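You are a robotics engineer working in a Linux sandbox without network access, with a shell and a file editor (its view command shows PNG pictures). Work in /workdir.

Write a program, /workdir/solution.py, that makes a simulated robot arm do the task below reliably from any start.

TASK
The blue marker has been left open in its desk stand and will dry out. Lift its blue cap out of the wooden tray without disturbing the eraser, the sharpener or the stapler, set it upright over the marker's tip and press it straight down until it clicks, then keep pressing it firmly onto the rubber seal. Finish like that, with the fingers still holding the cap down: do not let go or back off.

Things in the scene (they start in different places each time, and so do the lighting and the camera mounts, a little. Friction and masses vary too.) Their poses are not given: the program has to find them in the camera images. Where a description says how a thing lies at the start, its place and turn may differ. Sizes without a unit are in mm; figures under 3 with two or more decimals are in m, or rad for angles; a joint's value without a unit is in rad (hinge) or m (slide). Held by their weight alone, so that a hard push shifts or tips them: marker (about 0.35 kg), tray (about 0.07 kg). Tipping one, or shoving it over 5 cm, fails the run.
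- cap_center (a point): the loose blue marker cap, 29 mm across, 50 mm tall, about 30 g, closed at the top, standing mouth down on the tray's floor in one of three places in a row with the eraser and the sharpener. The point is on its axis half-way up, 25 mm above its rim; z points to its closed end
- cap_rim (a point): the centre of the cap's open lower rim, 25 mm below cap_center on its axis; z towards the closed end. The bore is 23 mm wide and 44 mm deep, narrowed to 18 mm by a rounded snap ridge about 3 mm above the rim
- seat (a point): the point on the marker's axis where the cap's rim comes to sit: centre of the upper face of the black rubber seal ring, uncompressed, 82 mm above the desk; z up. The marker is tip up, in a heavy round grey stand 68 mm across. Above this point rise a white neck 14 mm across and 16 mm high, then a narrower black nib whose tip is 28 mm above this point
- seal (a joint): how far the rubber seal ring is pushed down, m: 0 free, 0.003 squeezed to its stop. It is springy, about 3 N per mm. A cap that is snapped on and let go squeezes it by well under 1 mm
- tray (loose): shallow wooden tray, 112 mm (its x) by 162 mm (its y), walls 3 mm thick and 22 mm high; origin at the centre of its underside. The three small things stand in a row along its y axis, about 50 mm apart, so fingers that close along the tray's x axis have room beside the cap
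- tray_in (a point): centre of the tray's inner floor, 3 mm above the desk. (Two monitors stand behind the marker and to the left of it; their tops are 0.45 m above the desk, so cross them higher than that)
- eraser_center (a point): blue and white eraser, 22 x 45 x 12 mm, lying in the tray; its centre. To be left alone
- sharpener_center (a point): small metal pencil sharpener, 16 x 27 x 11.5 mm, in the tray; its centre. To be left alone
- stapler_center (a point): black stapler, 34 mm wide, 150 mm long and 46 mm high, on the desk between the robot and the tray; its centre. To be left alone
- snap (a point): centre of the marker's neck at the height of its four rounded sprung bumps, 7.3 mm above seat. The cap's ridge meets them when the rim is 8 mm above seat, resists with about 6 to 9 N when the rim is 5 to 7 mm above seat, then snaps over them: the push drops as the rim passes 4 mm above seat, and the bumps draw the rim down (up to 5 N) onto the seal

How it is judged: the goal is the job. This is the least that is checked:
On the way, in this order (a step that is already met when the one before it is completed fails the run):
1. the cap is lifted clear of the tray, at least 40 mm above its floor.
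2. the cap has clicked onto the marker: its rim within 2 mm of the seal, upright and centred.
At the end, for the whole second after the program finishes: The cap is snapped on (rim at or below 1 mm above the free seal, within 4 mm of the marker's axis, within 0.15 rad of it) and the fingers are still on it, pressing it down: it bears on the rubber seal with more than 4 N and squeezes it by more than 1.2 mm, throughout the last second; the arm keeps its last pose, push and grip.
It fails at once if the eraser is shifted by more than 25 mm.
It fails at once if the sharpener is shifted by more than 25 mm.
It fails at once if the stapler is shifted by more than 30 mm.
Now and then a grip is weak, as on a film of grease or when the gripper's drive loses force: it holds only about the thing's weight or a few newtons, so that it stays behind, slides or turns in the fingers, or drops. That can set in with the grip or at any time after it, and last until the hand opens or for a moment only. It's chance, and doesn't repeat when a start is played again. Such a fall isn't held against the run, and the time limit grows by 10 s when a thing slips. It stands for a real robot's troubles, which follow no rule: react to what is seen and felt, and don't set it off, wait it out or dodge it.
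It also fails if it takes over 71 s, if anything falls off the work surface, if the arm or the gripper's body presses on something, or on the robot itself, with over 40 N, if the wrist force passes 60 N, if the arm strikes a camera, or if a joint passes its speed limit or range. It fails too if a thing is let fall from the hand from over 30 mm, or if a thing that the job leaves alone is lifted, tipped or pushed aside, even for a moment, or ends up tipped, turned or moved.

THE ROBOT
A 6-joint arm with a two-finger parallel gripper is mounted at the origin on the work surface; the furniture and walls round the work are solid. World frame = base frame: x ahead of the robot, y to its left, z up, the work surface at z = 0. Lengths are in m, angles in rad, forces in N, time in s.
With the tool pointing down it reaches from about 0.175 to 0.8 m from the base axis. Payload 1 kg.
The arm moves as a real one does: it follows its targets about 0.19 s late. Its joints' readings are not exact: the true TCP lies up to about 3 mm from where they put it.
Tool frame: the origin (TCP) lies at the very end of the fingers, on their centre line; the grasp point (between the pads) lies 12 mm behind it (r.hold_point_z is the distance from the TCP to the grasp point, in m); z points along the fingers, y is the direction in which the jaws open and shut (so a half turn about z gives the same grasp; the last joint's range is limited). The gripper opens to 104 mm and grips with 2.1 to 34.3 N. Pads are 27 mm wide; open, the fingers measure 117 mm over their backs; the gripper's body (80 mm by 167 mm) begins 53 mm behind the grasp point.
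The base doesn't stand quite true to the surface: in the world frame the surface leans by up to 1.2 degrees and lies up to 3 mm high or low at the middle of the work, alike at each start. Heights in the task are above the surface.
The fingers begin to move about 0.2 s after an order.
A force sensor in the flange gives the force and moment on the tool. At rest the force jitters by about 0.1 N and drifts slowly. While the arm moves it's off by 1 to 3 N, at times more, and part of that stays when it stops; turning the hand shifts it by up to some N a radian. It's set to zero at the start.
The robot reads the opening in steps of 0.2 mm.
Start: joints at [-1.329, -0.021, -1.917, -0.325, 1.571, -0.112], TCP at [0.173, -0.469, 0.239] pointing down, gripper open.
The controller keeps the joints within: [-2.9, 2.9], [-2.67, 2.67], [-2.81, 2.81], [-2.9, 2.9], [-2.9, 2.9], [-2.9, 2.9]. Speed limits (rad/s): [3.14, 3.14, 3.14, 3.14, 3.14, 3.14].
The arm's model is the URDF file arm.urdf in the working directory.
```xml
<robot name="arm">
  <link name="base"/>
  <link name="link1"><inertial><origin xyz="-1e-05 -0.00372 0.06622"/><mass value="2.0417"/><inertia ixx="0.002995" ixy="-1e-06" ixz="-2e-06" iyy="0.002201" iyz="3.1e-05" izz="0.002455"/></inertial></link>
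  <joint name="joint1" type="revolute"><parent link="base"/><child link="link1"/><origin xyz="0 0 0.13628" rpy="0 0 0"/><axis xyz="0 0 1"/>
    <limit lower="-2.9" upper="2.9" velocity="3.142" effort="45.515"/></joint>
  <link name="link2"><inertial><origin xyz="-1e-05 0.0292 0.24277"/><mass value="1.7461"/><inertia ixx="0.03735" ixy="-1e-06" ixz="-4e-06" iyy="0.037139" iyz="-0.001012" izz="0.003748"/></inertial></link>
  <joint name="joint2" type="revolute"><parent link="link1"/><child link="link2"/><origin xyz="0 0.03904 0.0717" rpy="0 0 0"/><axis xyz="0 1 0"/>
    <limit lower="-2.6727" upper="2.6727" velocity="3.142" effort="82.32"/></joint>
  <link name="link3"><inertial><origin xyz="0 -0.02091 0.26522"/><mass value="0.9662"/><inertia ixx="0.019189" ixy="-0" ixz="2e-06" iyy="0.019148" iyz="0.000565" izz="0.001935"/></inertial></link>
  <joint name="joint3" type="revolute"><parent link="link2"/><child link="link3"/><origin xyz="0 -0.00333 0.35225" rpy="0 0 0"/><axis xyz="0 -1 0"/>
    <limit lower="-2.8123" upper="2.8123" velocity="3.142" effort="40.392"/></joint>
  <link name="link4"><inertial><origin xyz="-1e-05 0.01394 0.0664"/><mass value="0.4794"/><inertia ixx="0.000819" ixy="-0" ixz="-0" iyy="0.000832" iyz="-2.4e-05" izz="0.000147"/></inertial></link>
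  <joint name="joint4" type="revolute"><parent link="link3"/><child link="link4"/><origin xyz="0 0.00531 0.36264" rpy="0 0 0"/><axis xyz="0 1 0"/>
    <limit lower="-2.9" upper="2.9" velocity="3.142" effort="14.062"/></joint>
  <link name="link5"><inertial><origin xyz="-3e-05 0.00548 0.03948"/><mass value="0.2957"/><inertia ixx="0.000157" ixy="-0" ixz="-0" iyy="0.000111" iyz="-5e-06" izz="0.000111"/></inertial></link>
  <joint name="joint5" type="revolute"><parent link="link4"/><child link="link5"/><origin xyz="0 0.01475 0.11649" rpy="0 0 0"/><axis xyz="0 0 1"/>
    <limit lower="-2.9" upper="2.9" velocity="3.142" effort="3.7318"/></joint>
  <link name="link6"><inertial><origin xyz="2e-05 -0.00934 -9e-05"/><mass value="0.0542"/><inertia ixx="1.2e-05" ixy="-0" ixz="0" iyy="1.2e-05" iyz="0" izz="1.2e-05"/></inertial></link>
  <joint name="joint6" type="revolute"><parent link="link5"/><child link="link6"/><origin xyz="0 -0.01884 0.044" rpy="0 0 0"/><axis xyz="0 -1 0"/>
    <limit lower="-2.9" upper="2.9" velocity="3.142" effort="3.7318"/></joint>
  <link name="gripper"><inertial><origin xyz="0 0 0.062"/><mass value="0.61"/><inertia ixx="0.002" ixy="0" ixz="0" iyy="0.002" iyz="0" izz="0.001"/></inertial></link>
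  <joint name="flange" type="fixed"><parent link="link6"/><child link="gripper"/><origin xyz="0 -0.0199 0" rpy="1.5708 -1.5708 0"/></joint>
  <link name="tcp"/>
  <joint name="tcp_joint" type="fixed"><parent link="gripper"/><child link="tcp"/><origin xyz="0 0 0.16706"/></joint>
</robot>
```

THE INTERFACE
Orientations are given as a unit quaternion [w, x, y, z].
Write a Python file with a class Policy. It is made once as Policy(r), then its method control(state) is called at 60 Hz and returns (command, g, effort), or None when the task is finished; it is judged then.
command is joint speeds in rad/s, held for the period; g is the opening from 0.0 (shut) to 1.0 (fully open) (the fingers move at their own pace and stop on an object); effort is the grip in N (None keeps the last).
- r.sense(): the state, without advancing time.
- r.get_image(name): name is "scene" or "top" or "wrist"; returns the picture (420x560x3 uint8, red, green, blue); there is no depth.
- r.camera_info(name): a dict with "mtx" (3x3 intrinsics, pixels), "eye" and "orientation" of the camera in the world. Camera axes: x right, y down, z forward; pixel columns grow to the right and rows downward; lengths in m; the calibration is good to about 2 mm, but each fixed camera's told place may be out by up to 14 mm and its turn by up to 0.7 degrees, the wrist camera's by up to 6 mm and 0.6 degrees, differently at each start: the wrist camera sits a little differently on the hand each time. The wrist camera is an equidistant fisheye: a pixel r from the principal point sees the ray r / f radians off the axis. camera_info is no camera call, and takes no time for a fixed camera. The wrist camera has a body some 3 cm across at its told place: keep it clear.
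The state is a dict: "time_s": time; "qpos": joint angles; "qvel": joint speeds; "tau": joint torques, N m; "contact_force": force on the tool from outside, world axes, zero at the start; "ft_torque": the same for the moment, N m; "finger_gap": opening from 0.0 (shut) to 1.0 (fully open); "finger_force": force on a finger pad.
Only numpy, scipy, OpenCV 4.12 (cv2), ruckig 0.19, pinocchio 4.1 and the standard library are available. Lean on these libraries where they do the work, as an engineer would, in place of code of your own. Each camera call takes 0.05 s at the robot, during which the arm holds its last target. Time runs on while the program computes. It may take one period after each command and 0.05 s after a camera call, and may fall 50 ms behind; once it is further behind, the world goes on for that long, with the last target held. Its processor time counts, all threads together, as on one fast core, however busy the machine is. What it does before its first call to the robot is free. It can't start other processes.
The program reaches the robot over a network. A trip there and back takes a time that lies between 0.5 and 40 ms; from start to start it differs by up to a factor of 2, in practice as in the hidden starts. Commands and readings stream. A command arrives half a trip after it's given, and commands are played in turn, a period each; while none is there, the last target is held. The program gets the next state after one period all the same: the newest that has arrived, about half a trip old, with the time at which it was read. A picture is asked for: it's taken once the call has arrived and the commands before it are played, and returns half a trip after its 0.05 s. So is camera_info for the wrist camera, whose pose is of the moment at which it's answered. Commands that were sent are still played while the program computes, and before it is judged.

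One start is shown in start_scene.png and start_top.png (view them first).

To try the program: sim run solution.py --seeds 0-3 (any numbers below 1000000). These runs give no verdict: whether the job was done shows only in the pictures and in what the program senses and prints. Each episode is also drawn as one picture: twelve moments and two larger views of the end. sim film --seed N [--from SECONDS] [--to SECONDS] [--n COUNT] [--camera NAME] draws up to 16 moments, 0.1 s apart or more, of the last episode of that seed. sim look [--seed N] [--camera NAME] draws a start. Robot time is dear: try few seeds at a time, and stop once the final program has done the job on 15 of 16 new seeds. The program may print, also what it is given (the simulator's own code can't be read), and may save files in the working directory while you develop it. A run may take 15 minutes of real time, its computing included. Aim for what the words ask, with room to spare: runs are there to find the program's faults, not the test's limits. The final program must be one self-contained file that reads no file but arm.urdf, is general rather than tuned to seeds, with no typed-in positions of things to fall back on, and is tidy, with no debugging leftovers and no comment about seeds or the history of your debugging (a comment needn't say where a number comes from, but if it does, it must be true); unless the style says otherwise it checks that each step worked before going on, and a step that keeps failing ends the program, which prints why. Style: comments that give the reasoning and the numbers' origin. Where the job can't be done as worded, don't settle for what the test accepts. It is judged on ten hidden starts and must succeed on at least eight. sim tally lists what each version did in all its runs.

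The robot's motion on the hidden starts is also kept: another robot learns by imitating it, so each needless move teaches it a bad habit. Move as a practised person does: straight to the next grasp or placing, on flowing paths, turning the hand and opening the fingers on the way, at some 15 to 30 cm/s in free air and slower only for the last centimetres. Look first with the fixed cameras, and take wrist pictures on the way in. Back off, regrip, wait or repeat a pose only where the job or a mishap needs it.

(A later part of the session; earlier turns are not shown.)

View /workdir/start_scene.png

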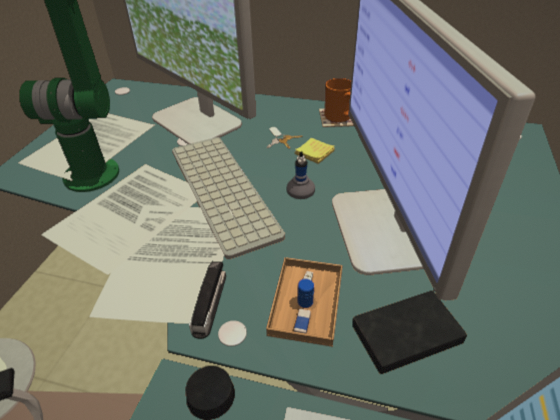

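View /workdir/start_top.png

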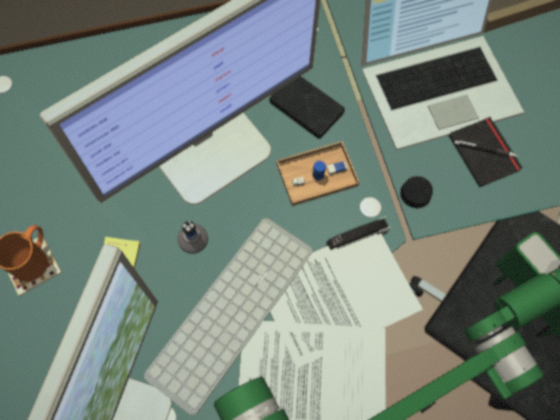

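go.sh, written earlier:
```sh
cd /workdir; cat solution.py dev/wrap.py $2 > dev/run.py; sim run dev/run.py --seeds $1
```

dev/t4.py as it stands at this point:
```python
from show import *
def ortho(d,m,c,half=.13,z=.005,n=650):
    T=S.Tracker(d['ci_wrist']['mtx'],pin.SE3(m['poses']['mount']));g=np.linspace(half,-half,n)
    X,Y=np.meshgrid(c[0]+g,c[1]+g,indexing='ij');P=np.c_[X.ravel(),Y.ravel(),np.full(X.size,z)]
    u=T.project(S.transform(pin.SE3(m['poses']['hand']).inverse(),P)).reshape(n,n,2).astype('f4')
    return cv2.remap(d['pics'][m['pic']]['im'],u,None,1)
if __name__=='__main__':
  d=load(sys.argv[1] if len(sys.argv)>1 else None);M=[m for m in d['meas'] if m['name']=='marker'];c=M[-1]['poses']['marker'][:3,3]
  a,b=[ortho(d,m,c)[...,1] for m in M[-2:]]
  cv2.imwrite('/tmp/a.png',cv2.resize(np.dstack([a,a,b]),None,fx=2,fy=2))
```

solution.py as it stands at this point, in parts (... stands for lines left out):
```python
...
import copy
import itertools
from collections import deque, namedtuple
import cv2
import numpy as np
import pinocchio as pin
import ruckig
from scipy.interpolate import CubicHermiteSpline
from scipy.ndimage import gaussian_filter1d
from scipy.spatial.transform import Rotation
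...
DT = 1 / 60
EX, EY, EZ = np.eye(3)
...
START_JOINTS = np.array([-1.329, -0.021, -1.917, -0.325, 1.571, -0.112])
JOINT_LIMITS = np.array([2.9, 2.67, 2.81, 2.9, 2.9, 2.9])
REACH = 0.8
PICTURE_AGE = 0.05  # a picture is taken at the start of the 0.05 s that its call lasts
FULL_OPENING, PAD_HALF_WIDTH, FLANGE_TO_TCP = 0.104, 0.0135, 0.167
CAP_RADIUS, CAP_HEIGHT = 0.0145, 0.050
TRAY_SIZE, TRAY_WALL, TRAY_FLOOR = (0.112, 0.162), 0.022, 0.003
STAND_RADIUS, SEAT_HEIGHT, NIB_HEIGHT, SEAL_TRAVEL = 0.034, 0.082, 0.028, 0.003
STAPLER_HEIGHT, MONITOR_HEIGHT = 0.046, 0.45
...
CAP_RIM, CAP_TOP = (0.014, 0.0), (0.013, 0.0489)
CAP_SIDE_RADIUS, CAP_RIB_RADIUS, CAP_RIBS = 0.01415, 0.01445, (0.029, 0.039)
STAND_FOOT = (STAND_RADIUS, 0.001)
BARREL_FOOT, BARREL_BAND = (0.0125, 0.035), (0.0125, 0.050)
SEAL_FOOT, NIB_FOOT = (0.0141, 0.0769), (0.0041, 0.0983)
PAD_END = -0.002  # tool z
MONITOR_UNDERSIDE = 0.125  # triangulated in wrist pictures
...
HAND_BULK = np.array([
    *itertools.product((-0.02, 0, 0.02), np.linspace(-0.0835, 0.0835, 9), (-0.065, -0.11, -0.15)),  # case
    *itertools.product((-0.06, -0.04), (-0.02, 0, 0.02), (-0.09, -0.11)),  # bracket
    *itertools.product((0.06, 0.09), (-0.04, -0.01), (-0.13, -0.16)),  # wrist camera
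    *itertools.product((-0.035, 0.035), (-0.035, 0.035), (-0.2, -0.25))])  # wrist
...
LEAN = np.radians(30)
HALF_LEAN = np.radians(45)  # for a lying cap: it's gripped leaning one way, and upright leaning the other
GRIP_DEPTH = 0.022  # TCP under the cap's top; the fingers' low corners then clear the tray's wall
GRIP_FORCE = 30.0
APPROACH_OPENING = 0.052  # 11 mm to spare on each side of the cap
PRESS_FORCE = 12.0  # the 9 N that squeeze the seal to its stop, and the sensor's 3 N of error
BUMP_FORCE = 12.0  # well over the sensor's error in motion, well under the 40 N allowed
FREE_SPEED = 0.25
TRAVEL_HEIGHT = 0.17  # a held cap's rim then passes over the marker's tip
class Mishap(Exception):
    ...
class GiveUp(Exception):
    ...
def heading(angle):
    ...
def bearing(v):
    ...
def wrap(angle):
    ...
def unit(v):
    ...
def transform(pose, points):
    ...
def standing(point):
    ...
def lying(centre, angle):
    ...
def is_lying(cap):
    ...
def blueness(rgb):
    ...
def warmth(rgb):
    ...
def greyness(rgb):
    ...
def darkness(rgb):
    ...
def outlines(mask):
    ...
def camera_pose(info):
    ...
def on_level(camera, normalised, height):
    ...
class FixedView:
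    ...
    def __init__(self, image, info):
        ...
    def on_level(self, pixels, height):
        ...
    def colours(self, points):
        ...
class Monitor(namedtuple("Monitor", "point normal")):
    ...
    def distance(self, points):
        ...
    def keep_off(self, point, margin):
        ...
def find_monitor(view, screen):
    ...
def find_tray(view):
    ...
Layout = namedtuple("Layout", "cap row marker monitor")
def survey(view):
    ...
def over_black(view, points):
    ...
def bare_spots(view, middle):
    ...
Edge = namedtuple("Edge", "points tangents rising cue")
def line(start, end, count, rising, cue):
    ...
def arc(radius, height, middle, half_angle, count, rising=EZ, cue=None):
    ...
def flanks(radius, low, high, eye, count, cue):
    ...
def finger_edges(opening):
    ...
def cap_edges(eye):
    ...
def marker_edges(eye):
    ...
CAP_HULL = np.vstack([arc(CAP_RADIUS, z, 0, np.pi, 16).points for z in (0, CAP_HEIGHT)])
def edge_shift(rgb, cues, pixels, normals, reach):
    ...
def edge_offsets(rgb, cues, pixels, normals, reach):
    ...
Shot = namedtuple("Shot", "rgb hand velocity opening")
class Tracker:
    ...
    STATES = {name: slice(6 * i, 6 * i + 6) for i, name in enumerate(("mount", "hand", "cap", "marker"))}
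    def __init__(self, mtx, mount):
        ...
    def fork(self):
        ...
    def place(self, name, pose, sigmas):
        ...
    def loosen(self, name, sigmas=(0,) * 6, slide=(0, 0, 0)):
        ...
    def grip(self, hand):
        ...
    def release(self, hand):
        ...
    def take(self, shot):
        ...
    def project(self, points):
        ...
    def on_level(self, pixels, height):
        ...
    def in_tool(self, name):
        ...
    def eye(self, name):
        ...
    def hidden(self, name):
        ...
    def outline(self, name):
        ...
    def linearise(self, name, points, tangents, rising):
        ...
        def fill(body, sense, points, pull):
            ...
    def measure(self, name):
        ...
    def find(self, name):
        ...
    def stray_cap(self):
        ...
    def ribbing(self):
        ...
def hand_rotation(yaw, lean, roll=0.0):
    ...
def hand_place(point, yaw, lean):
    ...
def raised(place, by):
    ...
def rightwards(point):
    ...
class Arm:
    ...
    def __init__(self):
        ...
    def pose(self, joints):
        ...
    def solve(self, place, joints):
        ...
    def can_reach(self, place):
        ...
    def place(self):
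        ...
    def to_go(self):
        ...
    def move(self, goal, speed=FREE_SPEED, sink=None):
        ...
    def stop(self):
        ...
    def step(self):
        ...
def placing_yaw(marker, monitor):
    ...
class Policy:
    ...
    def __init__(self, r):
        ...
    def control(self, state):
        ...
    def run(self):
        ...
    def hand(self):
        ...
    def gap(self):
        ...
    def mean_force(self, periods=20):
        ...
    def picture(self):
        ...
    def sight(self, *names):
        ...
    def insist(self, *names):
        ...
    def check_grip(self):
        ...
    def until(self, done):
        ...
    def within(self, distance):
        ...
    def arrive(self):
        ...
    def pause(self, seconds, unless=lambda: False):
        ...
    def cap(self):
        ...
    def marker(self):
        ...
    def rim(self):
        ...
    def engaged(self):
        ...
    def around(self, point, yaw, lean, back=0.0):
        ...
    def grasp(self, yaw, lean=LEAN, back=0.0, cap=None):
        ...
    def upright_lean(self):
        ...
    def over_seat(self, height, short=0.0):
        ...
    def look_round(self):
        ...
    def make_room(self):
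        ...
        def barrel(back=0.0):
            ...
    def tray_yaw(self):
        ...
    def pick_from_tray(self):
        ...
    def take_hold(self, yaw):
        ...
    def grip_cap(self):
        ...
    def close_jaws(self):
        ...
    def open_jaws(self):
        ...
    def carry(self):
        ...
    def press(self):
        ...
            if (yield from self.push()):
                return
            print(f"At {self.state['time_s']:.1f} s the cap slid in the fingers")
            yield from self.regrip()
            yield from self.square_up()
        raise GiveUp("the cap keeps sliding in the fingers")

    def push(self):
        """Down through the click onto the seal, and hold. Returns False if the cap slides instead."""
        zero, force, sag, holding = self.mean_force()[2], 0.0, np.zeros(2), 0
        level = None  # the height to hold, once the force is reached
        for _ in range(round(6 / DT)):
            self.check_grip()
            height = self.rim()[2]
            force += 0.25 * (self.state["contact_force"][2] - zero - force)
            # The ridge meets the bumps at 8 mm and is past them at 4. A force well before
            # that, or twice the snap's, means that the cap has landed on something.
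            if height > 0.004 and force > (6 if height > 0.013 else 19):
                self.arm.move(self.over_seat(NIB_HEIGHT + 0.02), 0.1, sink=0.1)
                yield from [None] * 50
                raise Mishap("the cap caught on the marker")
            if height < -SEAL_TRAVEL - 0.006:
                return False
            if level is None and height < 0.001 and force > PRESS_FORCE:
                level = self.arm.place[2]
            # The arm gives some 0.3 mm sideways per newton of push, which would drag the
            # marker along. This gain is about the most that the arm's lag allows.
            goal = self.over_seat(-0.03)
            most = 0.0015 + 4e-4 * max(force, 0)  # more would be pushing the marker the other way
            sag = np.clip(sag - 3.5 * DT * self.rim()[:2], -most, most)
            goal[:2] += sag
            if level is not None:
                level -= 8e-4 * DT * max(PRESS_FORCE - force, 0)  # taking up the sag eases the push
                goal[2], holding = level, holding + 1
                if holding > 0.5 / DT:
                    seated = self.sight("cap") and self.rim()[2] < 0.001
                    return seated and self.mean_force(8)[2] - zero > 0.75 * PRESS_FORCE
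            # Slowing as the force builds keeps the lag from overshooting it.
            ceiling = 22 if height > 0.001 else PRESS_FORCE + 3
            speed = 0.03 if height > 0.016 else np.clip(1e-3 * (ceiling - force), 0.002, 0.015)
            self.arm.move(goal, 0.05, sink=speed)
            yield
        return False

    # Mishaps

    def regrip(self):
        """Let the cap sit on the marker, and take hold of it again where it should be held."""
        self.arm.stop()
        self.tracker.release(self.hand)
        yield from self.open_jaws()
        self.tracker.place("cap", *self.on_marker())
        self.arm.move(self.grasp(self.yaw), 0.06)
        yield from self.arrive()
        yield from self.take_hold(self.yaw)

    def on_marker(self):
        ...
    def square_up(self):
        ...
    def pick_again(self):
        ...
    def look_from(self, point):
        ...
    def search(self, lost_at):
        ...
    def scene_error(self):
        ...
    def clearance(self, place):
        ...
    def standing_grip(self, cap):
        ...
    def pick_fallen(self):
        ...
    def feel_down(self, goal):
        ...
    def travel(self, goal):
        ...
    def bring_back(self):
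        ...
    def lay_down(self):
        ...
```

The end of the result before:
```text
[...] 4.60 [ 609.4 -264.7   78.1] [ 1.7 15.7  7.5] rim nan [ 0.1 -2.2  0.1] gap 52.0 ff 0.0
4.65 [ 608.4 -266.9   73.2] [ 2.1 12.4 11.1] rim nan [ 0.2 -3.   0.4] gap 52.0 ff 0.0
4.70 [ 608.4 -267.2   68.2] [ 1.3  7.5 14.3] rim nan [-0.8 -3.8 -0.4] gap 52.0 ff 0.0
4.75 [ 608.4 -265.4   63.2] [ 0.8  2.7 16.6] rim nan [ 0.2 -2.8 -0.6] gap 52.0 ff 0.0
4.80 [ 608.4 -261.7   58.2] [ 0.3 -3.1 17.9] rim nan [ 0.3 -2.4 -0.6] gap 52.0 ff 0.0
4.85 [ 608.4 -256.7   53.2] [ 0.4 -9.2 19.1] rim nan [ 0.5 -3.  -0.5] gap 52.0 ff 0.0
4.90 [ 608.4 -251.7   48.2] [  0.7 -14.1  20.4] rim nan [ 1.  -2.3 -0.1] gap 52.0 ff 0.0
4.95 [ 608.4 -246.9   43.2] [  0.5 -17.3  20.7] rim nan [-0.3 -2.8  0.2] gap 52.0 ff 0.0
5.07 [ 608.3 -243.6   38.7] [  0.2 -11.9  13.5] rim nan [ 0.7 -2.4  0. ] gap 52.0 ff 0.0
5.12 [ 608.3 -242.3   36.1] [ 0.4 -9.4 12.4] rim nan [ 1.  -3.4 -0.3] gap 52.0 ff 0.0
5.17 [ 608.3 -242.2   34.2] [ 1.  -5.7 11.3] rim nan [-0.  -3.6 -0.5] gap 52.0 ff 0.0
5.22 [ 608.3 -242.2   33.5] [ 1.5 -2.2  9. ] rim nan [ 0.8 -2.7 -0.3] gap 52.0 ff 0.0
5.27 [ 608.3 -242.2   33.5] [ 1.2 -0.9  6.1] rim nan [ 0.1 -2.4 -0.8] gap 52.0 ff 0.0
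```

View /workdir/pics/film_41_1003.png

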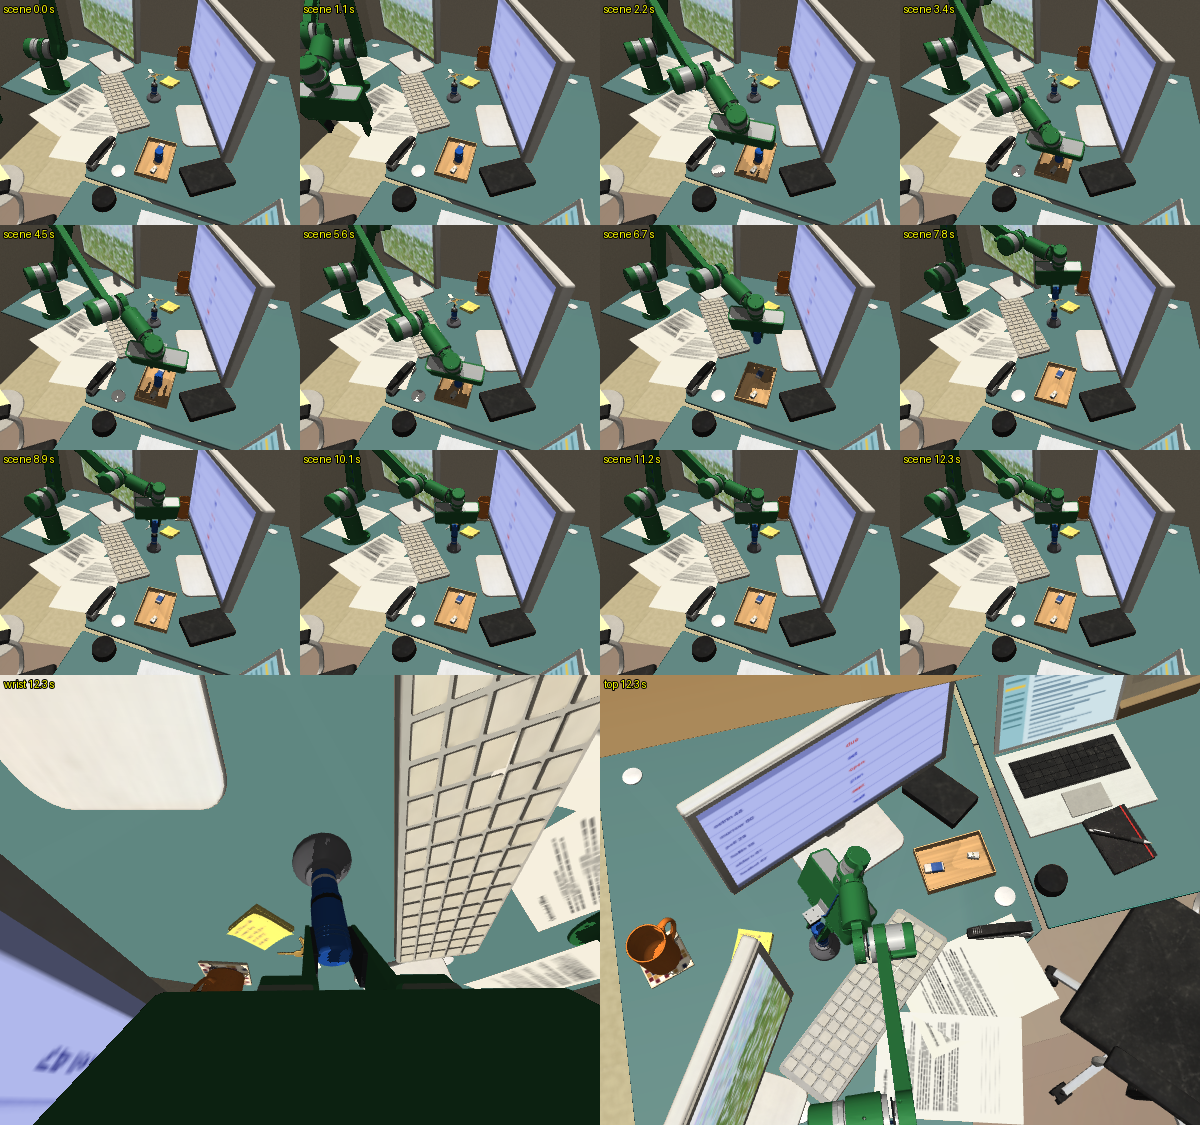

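```bash
cd /workdir; python - <<'E'
s=open('solution.py').read()
a=s.index("    def push(self):")
b=s.index("    # Mishaps\n")
s=s[:a]+'''    def push(self):
        """Down through the click onto the seal, and hold. Returns False if the cap slides instead."""
        zero, force, sag = self.mean_force(), 0.0, np.zeros(2)
        for _ in range(round(6 / DT)):
            self.check_grip()
            height = self.rim()[2]
            force += 0.25 * (self.state["contact_force"][2] - zero[2] - force)
            # The ridge meets the bumps at 8 mm and is past them at 4. A force well before
            # that, or twice the snap's, means that the cap has landed on something.
            if height > 0.004 and force > (6 if height > 0.013 else 19):
                self.arm.move(self.over_seat(NIB_HEIGHT + 0.02), 0.1, sink=0.1)
                yield from [None] * 50
                raise Mishap("the cap caught on the marker")
            if height < -SEAL_TRAVEL - 0.006:
                return False
            if height < 0.001 and force > PRESS_FORCE:
                return (yield from self.bear_down(zero))
            # The arm gives some 0.3 mm sideways per newton of push, which would drag the
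            # marker along. This gain is about the most that the arm's lag allows.
            goal = self.over_seat(-0.03)
            most = 0.0015 + 4e-4 * max(force, 0)  # more would be pushing the marker the other way
            sag = np.clip(sag - 3.5 * DT * self.rim()[:2], -most, most)
            goal[:2] += sag
            # Slowing as the force builds keeps the lag from overshooting it.
            ceiling = 22 if height > 0.001 else PRESS_FORCE + 3
            speed = 0.03 if height > 0.016 else np.clip(1e-3 * (ceiling - force), 0.002, 0.015)
            self.arm.move(goal, 0.05, sink=speed)
            yield
        return False

    def bear_down(self, zero):
        """Keep the push on while giving way to any sideways force. Returns whether the cap stays seated."""
        goal = self.arm.place
        for _ in range(round(0.6 / DT)):
            self.check_grip()
            excess = self.mean_force(4) - zero - PRESS_FORCE * EZ
            excess[2] = min(excess[2], 0)
            # Against the arm's stiffness of some 3 N per mm this settles in about half a second.
            goal[:3] += 6e-4 * DT * excess
            self.arm.move(goal, 0.05, sink=0.05)
            yield
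        seated = self.sight("cap") and self.rim()[2] < 0.001
        return seated and self.mean_force(8)[2] - zero[2] > 0.75 * PRESS_FORCE

'''+s[b:]
open('solution.py','w').write(s)
E
cat > dev/after.py <<'E'

_Q=Policy
_bd=_Base.bear_down
def _b(self,zero):
    self.zero=zero
    return (yield from _bd(self,zero))
_Base.bear_down=_b
class Policy(_Q):
    F=None
    def control(s,st):
        if s.F is None:
            out=super().control(st)
            if out is not None: return out
            s.F=[]
        s.F.append(st['contact_force']-s.zero)
        if len(s.F)<80: return np.zeros(6),0.0,None
        F=np.array(s.F);print('after: Fz min %.1f'%F[:,2].min(),'end',F[-10:].mean(0).round(1))
E
sh dev/go.sh 1000,1002 dev/after.py; cd dev; python show.py - 6 7.4 | tail -18
```

```text
seed 1000: ran (11.3 s)
  peaks (forces smoothed over 0.04 s; joint_speed as a share of its limit): {'wrist_N': 14.06, 'joint_speed': 0.2}
  printed:
    log /workdir/dev/d/r_223781397.pkl rim [ 2.3  0.8 -2.7] F [-1.3 -3.  11.7] min grip 30.0 misses 0
    after: Fz min 11.7 end [-1.1  0.  11.9]
seed 1002: ran (11.58 s)
  peaks (forces smoothed over 0.04 s; joint_speed as a share of its limit): {'wrist_N': 14.03, 'joint_speed': 0.24}
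  printed:
    log /workdir/dev/d/r_223781767.pkl rim [ 2.4  0.7 -3.3] F [-0.   1.7 11. ] min grip 30.0 misses 0
    after: Fz min 11.3 end [ 0.2 -0.  11.8]
seed 1000 drawn, picture: /workdir/pics/film_43_1000.png
seed 1002 drawn, picture: /workdir/pics/film_43_1002.png
2 run
6 5.76 v0.06 cap True 1.0 [19.   0.2 17.9] [-27.9   0. ] [ 0.2  0.1  0.4  2.9 12. ] 4
6 5.76 v0.06 marker True 0.92 [528.1  68.3   5. ] [-0.  -0.1] [0.5 0.5 0.9 4.6 3.4] 4
7 8.96 v0.00 cap True 0.95 [19.2  0.1 17.6] [-27.9   0. ] [ 0.2  0.1  0.4  2.9 11.7] 6
7.41 [523.   75.  109.7] [4.1 1.4 6.5] rim 4.3 [-0.1  1.4  3.5] gap 29.0 ff 30.0
7.51 [523.3  74.9 108.3] [0.1 0.7 2.7] rim -0.9 [-1.5  1.7 -1. ] gap 29.0 ff 30.0
7.61 [524.5  74.9 106.9] [-0.8  0.8  3.2] rim -1.7 [-2.   1.2  2.8] gap 29.0 ff 30.0
7.71 [525.   74.8 105.8] [-0.4  1.1  3.6] rim -2.5 [-1.6  1.5  4.7] gap 29.0 ff 30.0
7.81 [525.2  74.6 105. ] [0.  1.4 3.6] rim -3.4 [-2.5  1.   7.6] gap 29.0 ff 30.0
7.91 [525.1  74.4 104.3] [1.4 1.7 4.2] rim -3.4 [-3.2  0.8  9.6] gap 29.0 ff 30.0
8.01 [524.6  74.2 103.9] [2.6 2.1 4.6] rim -3.4 [-2.9  0.3 10.1] gap 29.0 ff 30.0
8.11 [523.9  73.9 103.5] [3.6 2.4 5. ] rim -3.4 [-3.1  0.4 11. ] gap 29.0 ff 30.0
8.21 [523.1  73.6 103.1] [4.6 2.7 5.4] rim -3.4 [-3.   0.9 10.3] gap 29.0 ff 30.0
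8.31 [522.4  73.4 102.9] [5.3 2.9 5.6] rim -3.5 [-3.6  1.1 12.8] gap 29.0 ff 30.0
8.41 [522.3  73.3 102.9] [5.4 2.9 5.6] rim -3.5 [-2.6  1.1 12.4] gap 29.0 ff 30.0
8.51 [522.2  73.3 102.9] [5.4 2.9 5.6] rim -3.5 [-1.5  1.4 11.8] gap 29.0 ff 30.0
8.61 [522.1  73.3 102.9] [5.5 2.9 5.6] rim -3.4 [-1.   1.5 11.4] gap 29.0 ff 30.0
8.71 [522.1  73.3 102.9] [5.4 2.9 5.6] rim -3.4 [-0.2  1.6 11. ] gap 29.0 ff 30.0
8.81 [522.1  73.3 102.9] [5.4 2.9 5.6] rim -3.4 [ 0.1  1.5 11.1] gap 29.0 ff 30.0
```

```bash
cd /workdir; sim run solution.py --seeds 2000-2003; sim run solution.py --seeds 2004-2007
```

```text
seed 2000: ran (11.77 s)
  peaks (forces smoothed over 0.04 s; joint_speed as a share of its limit): {'wrist_N': 13.78, 'joint_speed': 0.33}
seed 2001: ran (10.68 s)
  peaks (forces smoothed over 0.04 s; joint_speed as a share of its limit): {'wrist_N': 13.92, 'joint_speed': 0.2}
seed 2002: ran (10.52 s)
  peaks (forces smoothed over 0.04 s; joint_speed as a share of its limit): {'wrist_N': 14.33, 'joint_speed': 0.22}
seed 2003: ran (10.12 s)
  peaks (forces smoothed over 0.04 s; joint_speed as a share of its limit): {'wrist_N': 13.78, 'joint_speed': 0.22}
seed 2000 drawn, picture: /workdir/pics/film_47_2000.png
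seed 2001 drawn, picture: /workdir/pics/film_47_2001.png
seed 2002 drawn, picture: /workdir/pics/film_47_2002.png
seed 2003 drawn, picture: /workdir/pics/film_47_2003.png
4 run
seed 2004: ran (10.45 s)
  peaks (forces smoothed over 0.04 s; joint_speed as a share of its limit): {'wrist_N': 13.82, 'joint_speed': 0.21}
seed 2005: ran (10.45 s)
  peaks (forces smoothed over 0.04 s; joint_speed as a share of its limit): {'wrist_N': 14.73, 'joint_speed': 0.24}
seed 2006: ran (10.23 s)
  peaks (forces smoothed over 0.04 s; joint_speed as a share of its limit): {'wrist_N': 14.21, 'joint_speed': 0.22}
seed 2007: ran (10.24 s)
  peaks (forces smoothed over 0.04 s; joint_speed as a share of its limit): {'wrist_N': 14.0, 'joint_speed': 0.23}
seed 2004 drawn, picture: /workdir/pics/film_51_2004.png
seed 2005 drawn, picture: /workdir/pics/film_51_2005.png
seed 2006 drawn, picture: /workdir/pics/film_51_2006.png
seed 2007 drawn, picture: /workdir/pics/film_51_2007.png
4 run
```

```bash
cd /workdir; cat > dev/ends.py <<'E'
import cv2,sys,glob,numpy as np
I=[]
for s in range(int(sys.argv[1]),int(sys.argv[2])+1):
    im=cv2.imread(sorted(glob.glob('pics/film_*_%d.png'%s))[-1])
    a=cv2.resize(im[790:1010,240:410],None,fx=1.8,fy=1.8);b=cv2.resize(im[450:675,960:1150],(334,396));a=a[:396]
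    o=np.hstack([a,b]);cv2.putText(o,str(s),(5,20),0,.7,(0,0,255),2);I.append(o)
I+=[I[0]*0]*(-len(I)%3)
cv2.imwrite('/tmp/a.png',np.vstack([np.hstack(I[i:i+3]) for i in range(0,len(I),3)]))
E
python dev/ends.py 2000 2007
```

View /tmp/a.png

View /workdir/pics/film_47_2000.png

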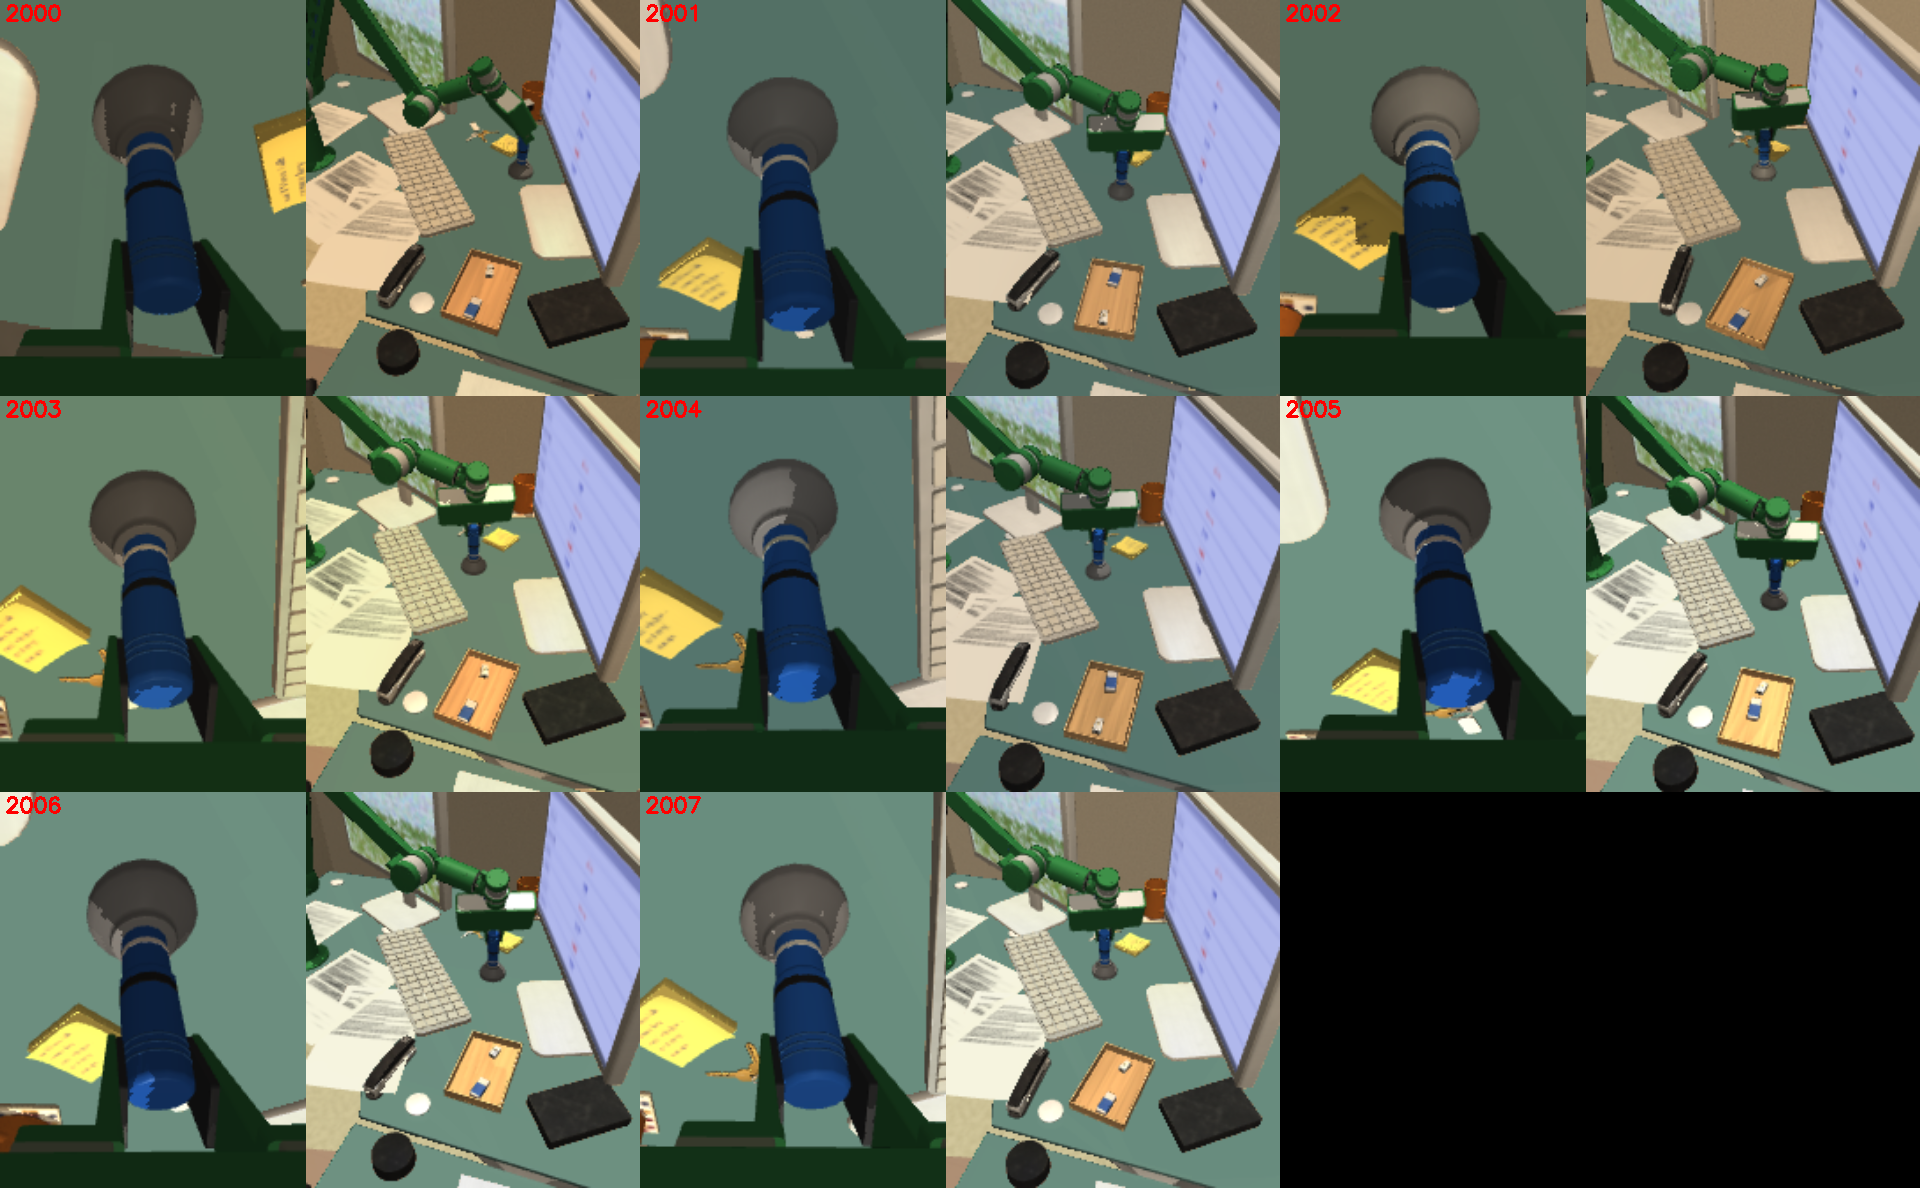

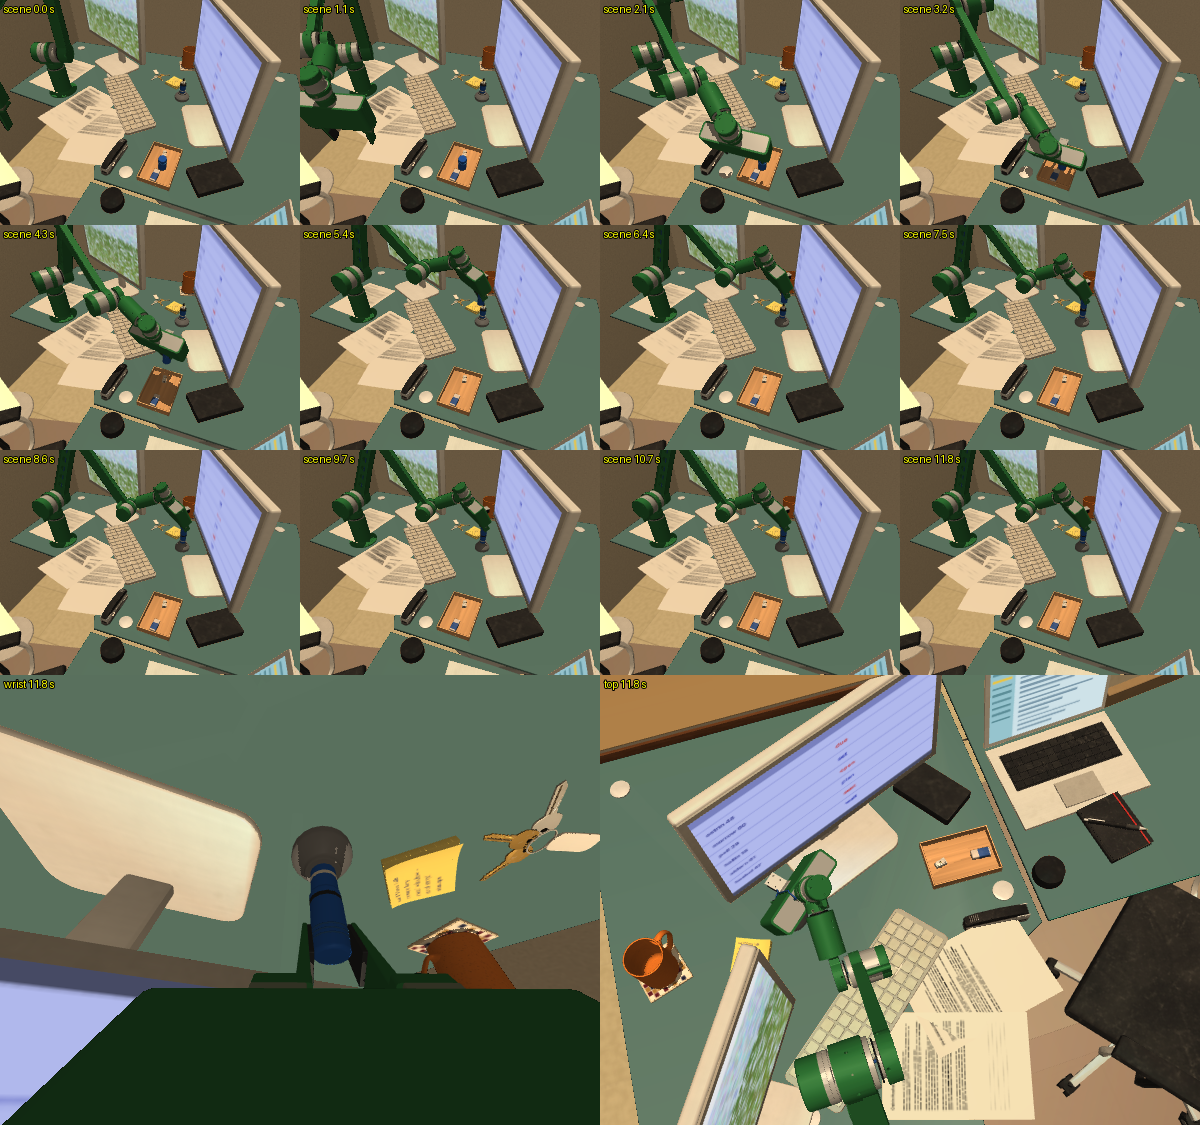

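```bash
cd /workdir; sim run solution.py --seeds 2008-2011; sim run solution.py --seeds 2012-2015; python dev/ends.py 2008 2015; sim tally | tail -8
```

View /tmp/a.png

```text
seed 2008: ran (10.42 s)
  peaks (forces smoothed over 0.04 s; joint_speed as a share of its limit): {'wrist_N': 14.08, 'joint_speed': 0.19}
seed 2009: ran (10.07 s)
  peaks (forces smoothed over 0.04 s; joint_speed as a share of its limit): {'wrist_N': 13.8, 'joint_speed': 0.21}
seed 2010: ran (10.66 s)
  peaks (forces smoothed over 0.04 s; joint_speed as a share of its limit): {'wrist_N': 14.28, 'joint_speed': 0.22}
seed 2011: ran (10.22 s)
  peaks (forces smoothed over 0.04 s; joint_speed as a share of its limit): {'wrist_N': 14.3, 'joint_speed': 0.19}
seed 2008 drawn, picture: /workdir/pics/film_55_2008.png
seed 2009 drawn, picture: /workdir/pics/film_55_2009.png
seed 2010 drawn, picture: /workdir/pics/film_55_2010.png
seed 2011 drawn, picture: /workdir/pics/film_55_2011.png
4 run
seed 2012: ran (10.31 s)
  peaks (forces smoothed over 0.04 s; joint_speed as a share of its limit): {'wrist_N': 13.89, 'joint_speed': 0.21}
seed 2013: ran (10.18 s)
  peaks (forces smoothed over 0.04 s; joint_speed as a share of its limit): {'wrist_N': 14.39, 'joint_speed': 0.24}
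seed 2014: ran (11.87 s)
  peaks (forces smoothed over 0.04 s; joint_speed as a share of its limit): {'wrist_N': 14.32, 'joint_speed': 0.27}
seed 2015: ran (10.51 s)
  peaks (forces smoothed over 0.04 s; joint_speed as a share of its limit): {'wrist_N': 13.88, 'joint_speed': 0.22}
seed 2012 drawn, picture: /workdir/pics/film_59_2012.png
seed 2013 drawn, picture: /workdir/pics/film_59_2013.png
seed 2014 drawn, picture: /workdir/pics/film_59_2014.png
seed 2015 drawn, picture: /workdir/pics/film_59_2015.png
4 run
version 14, dev/run.py: 1 runs, on seeds 8; peak wrist force 26 N, highest fall 93 mm, largest shift of a thing to be left alone 0 mm
version 15, dev/run.py: 1 runs, on seeds 7; peak wrist force 17 N, highest fall 15 mm, largest shift of a thing to be left alone 0 mm
version 16, dev/run.py: 5 runs, on seeds 200-204; peak wrist force 15 N, highest fall 82 mm, largest shift of a thing to be left alone 3 mm
version 17, dev/run.py: 1 runs, on seeds 8; peak wrist force 24 N, highest fall 93 mm, largest shift of a thing to be left alone 0 mm
version 18, dev/run.py: 2 runs, on seeds 201,203; peak wrist force 14 N, highest fall 39 mm, largest shift of a thing to be left alone 0 mm
version 19, dev/run.py: 4 runs, on seeds 1000-1003; peak wrist force 14 N, highest fall 0 mm, largest shift of a thing to be left alone 0 mm
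version 20, dev/run.py: 2 runs, on seeds 1000,1002; peak wrist force 14 N, highest fall 0 mm, largest shift of a thing to be left alone 0 mm
version 21, solution.py as it stands: 16 runs, on seeds 2000-2015; peak wrist force 15 N, highest fall 0 mm, largest shift of a thing to be left alone 0 mm
```

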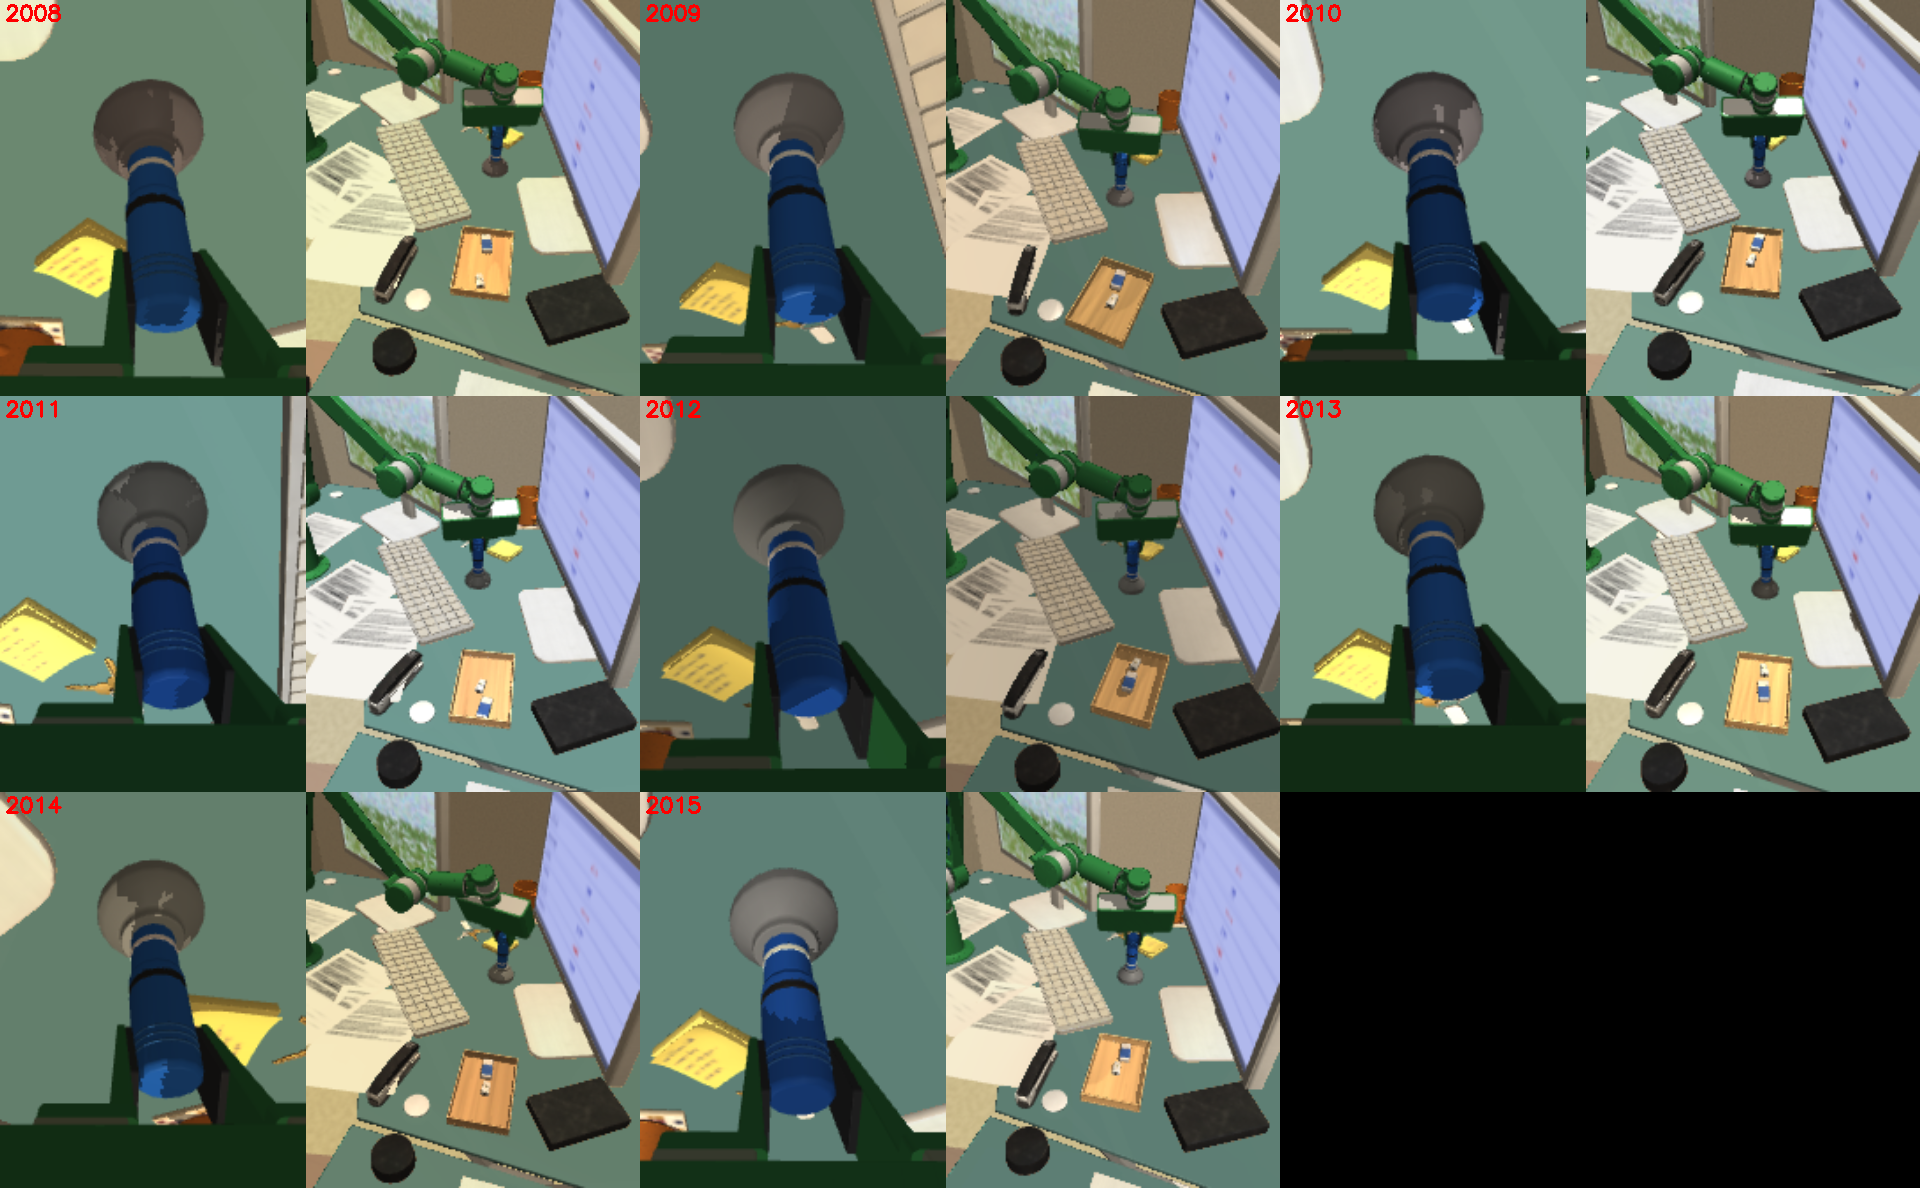

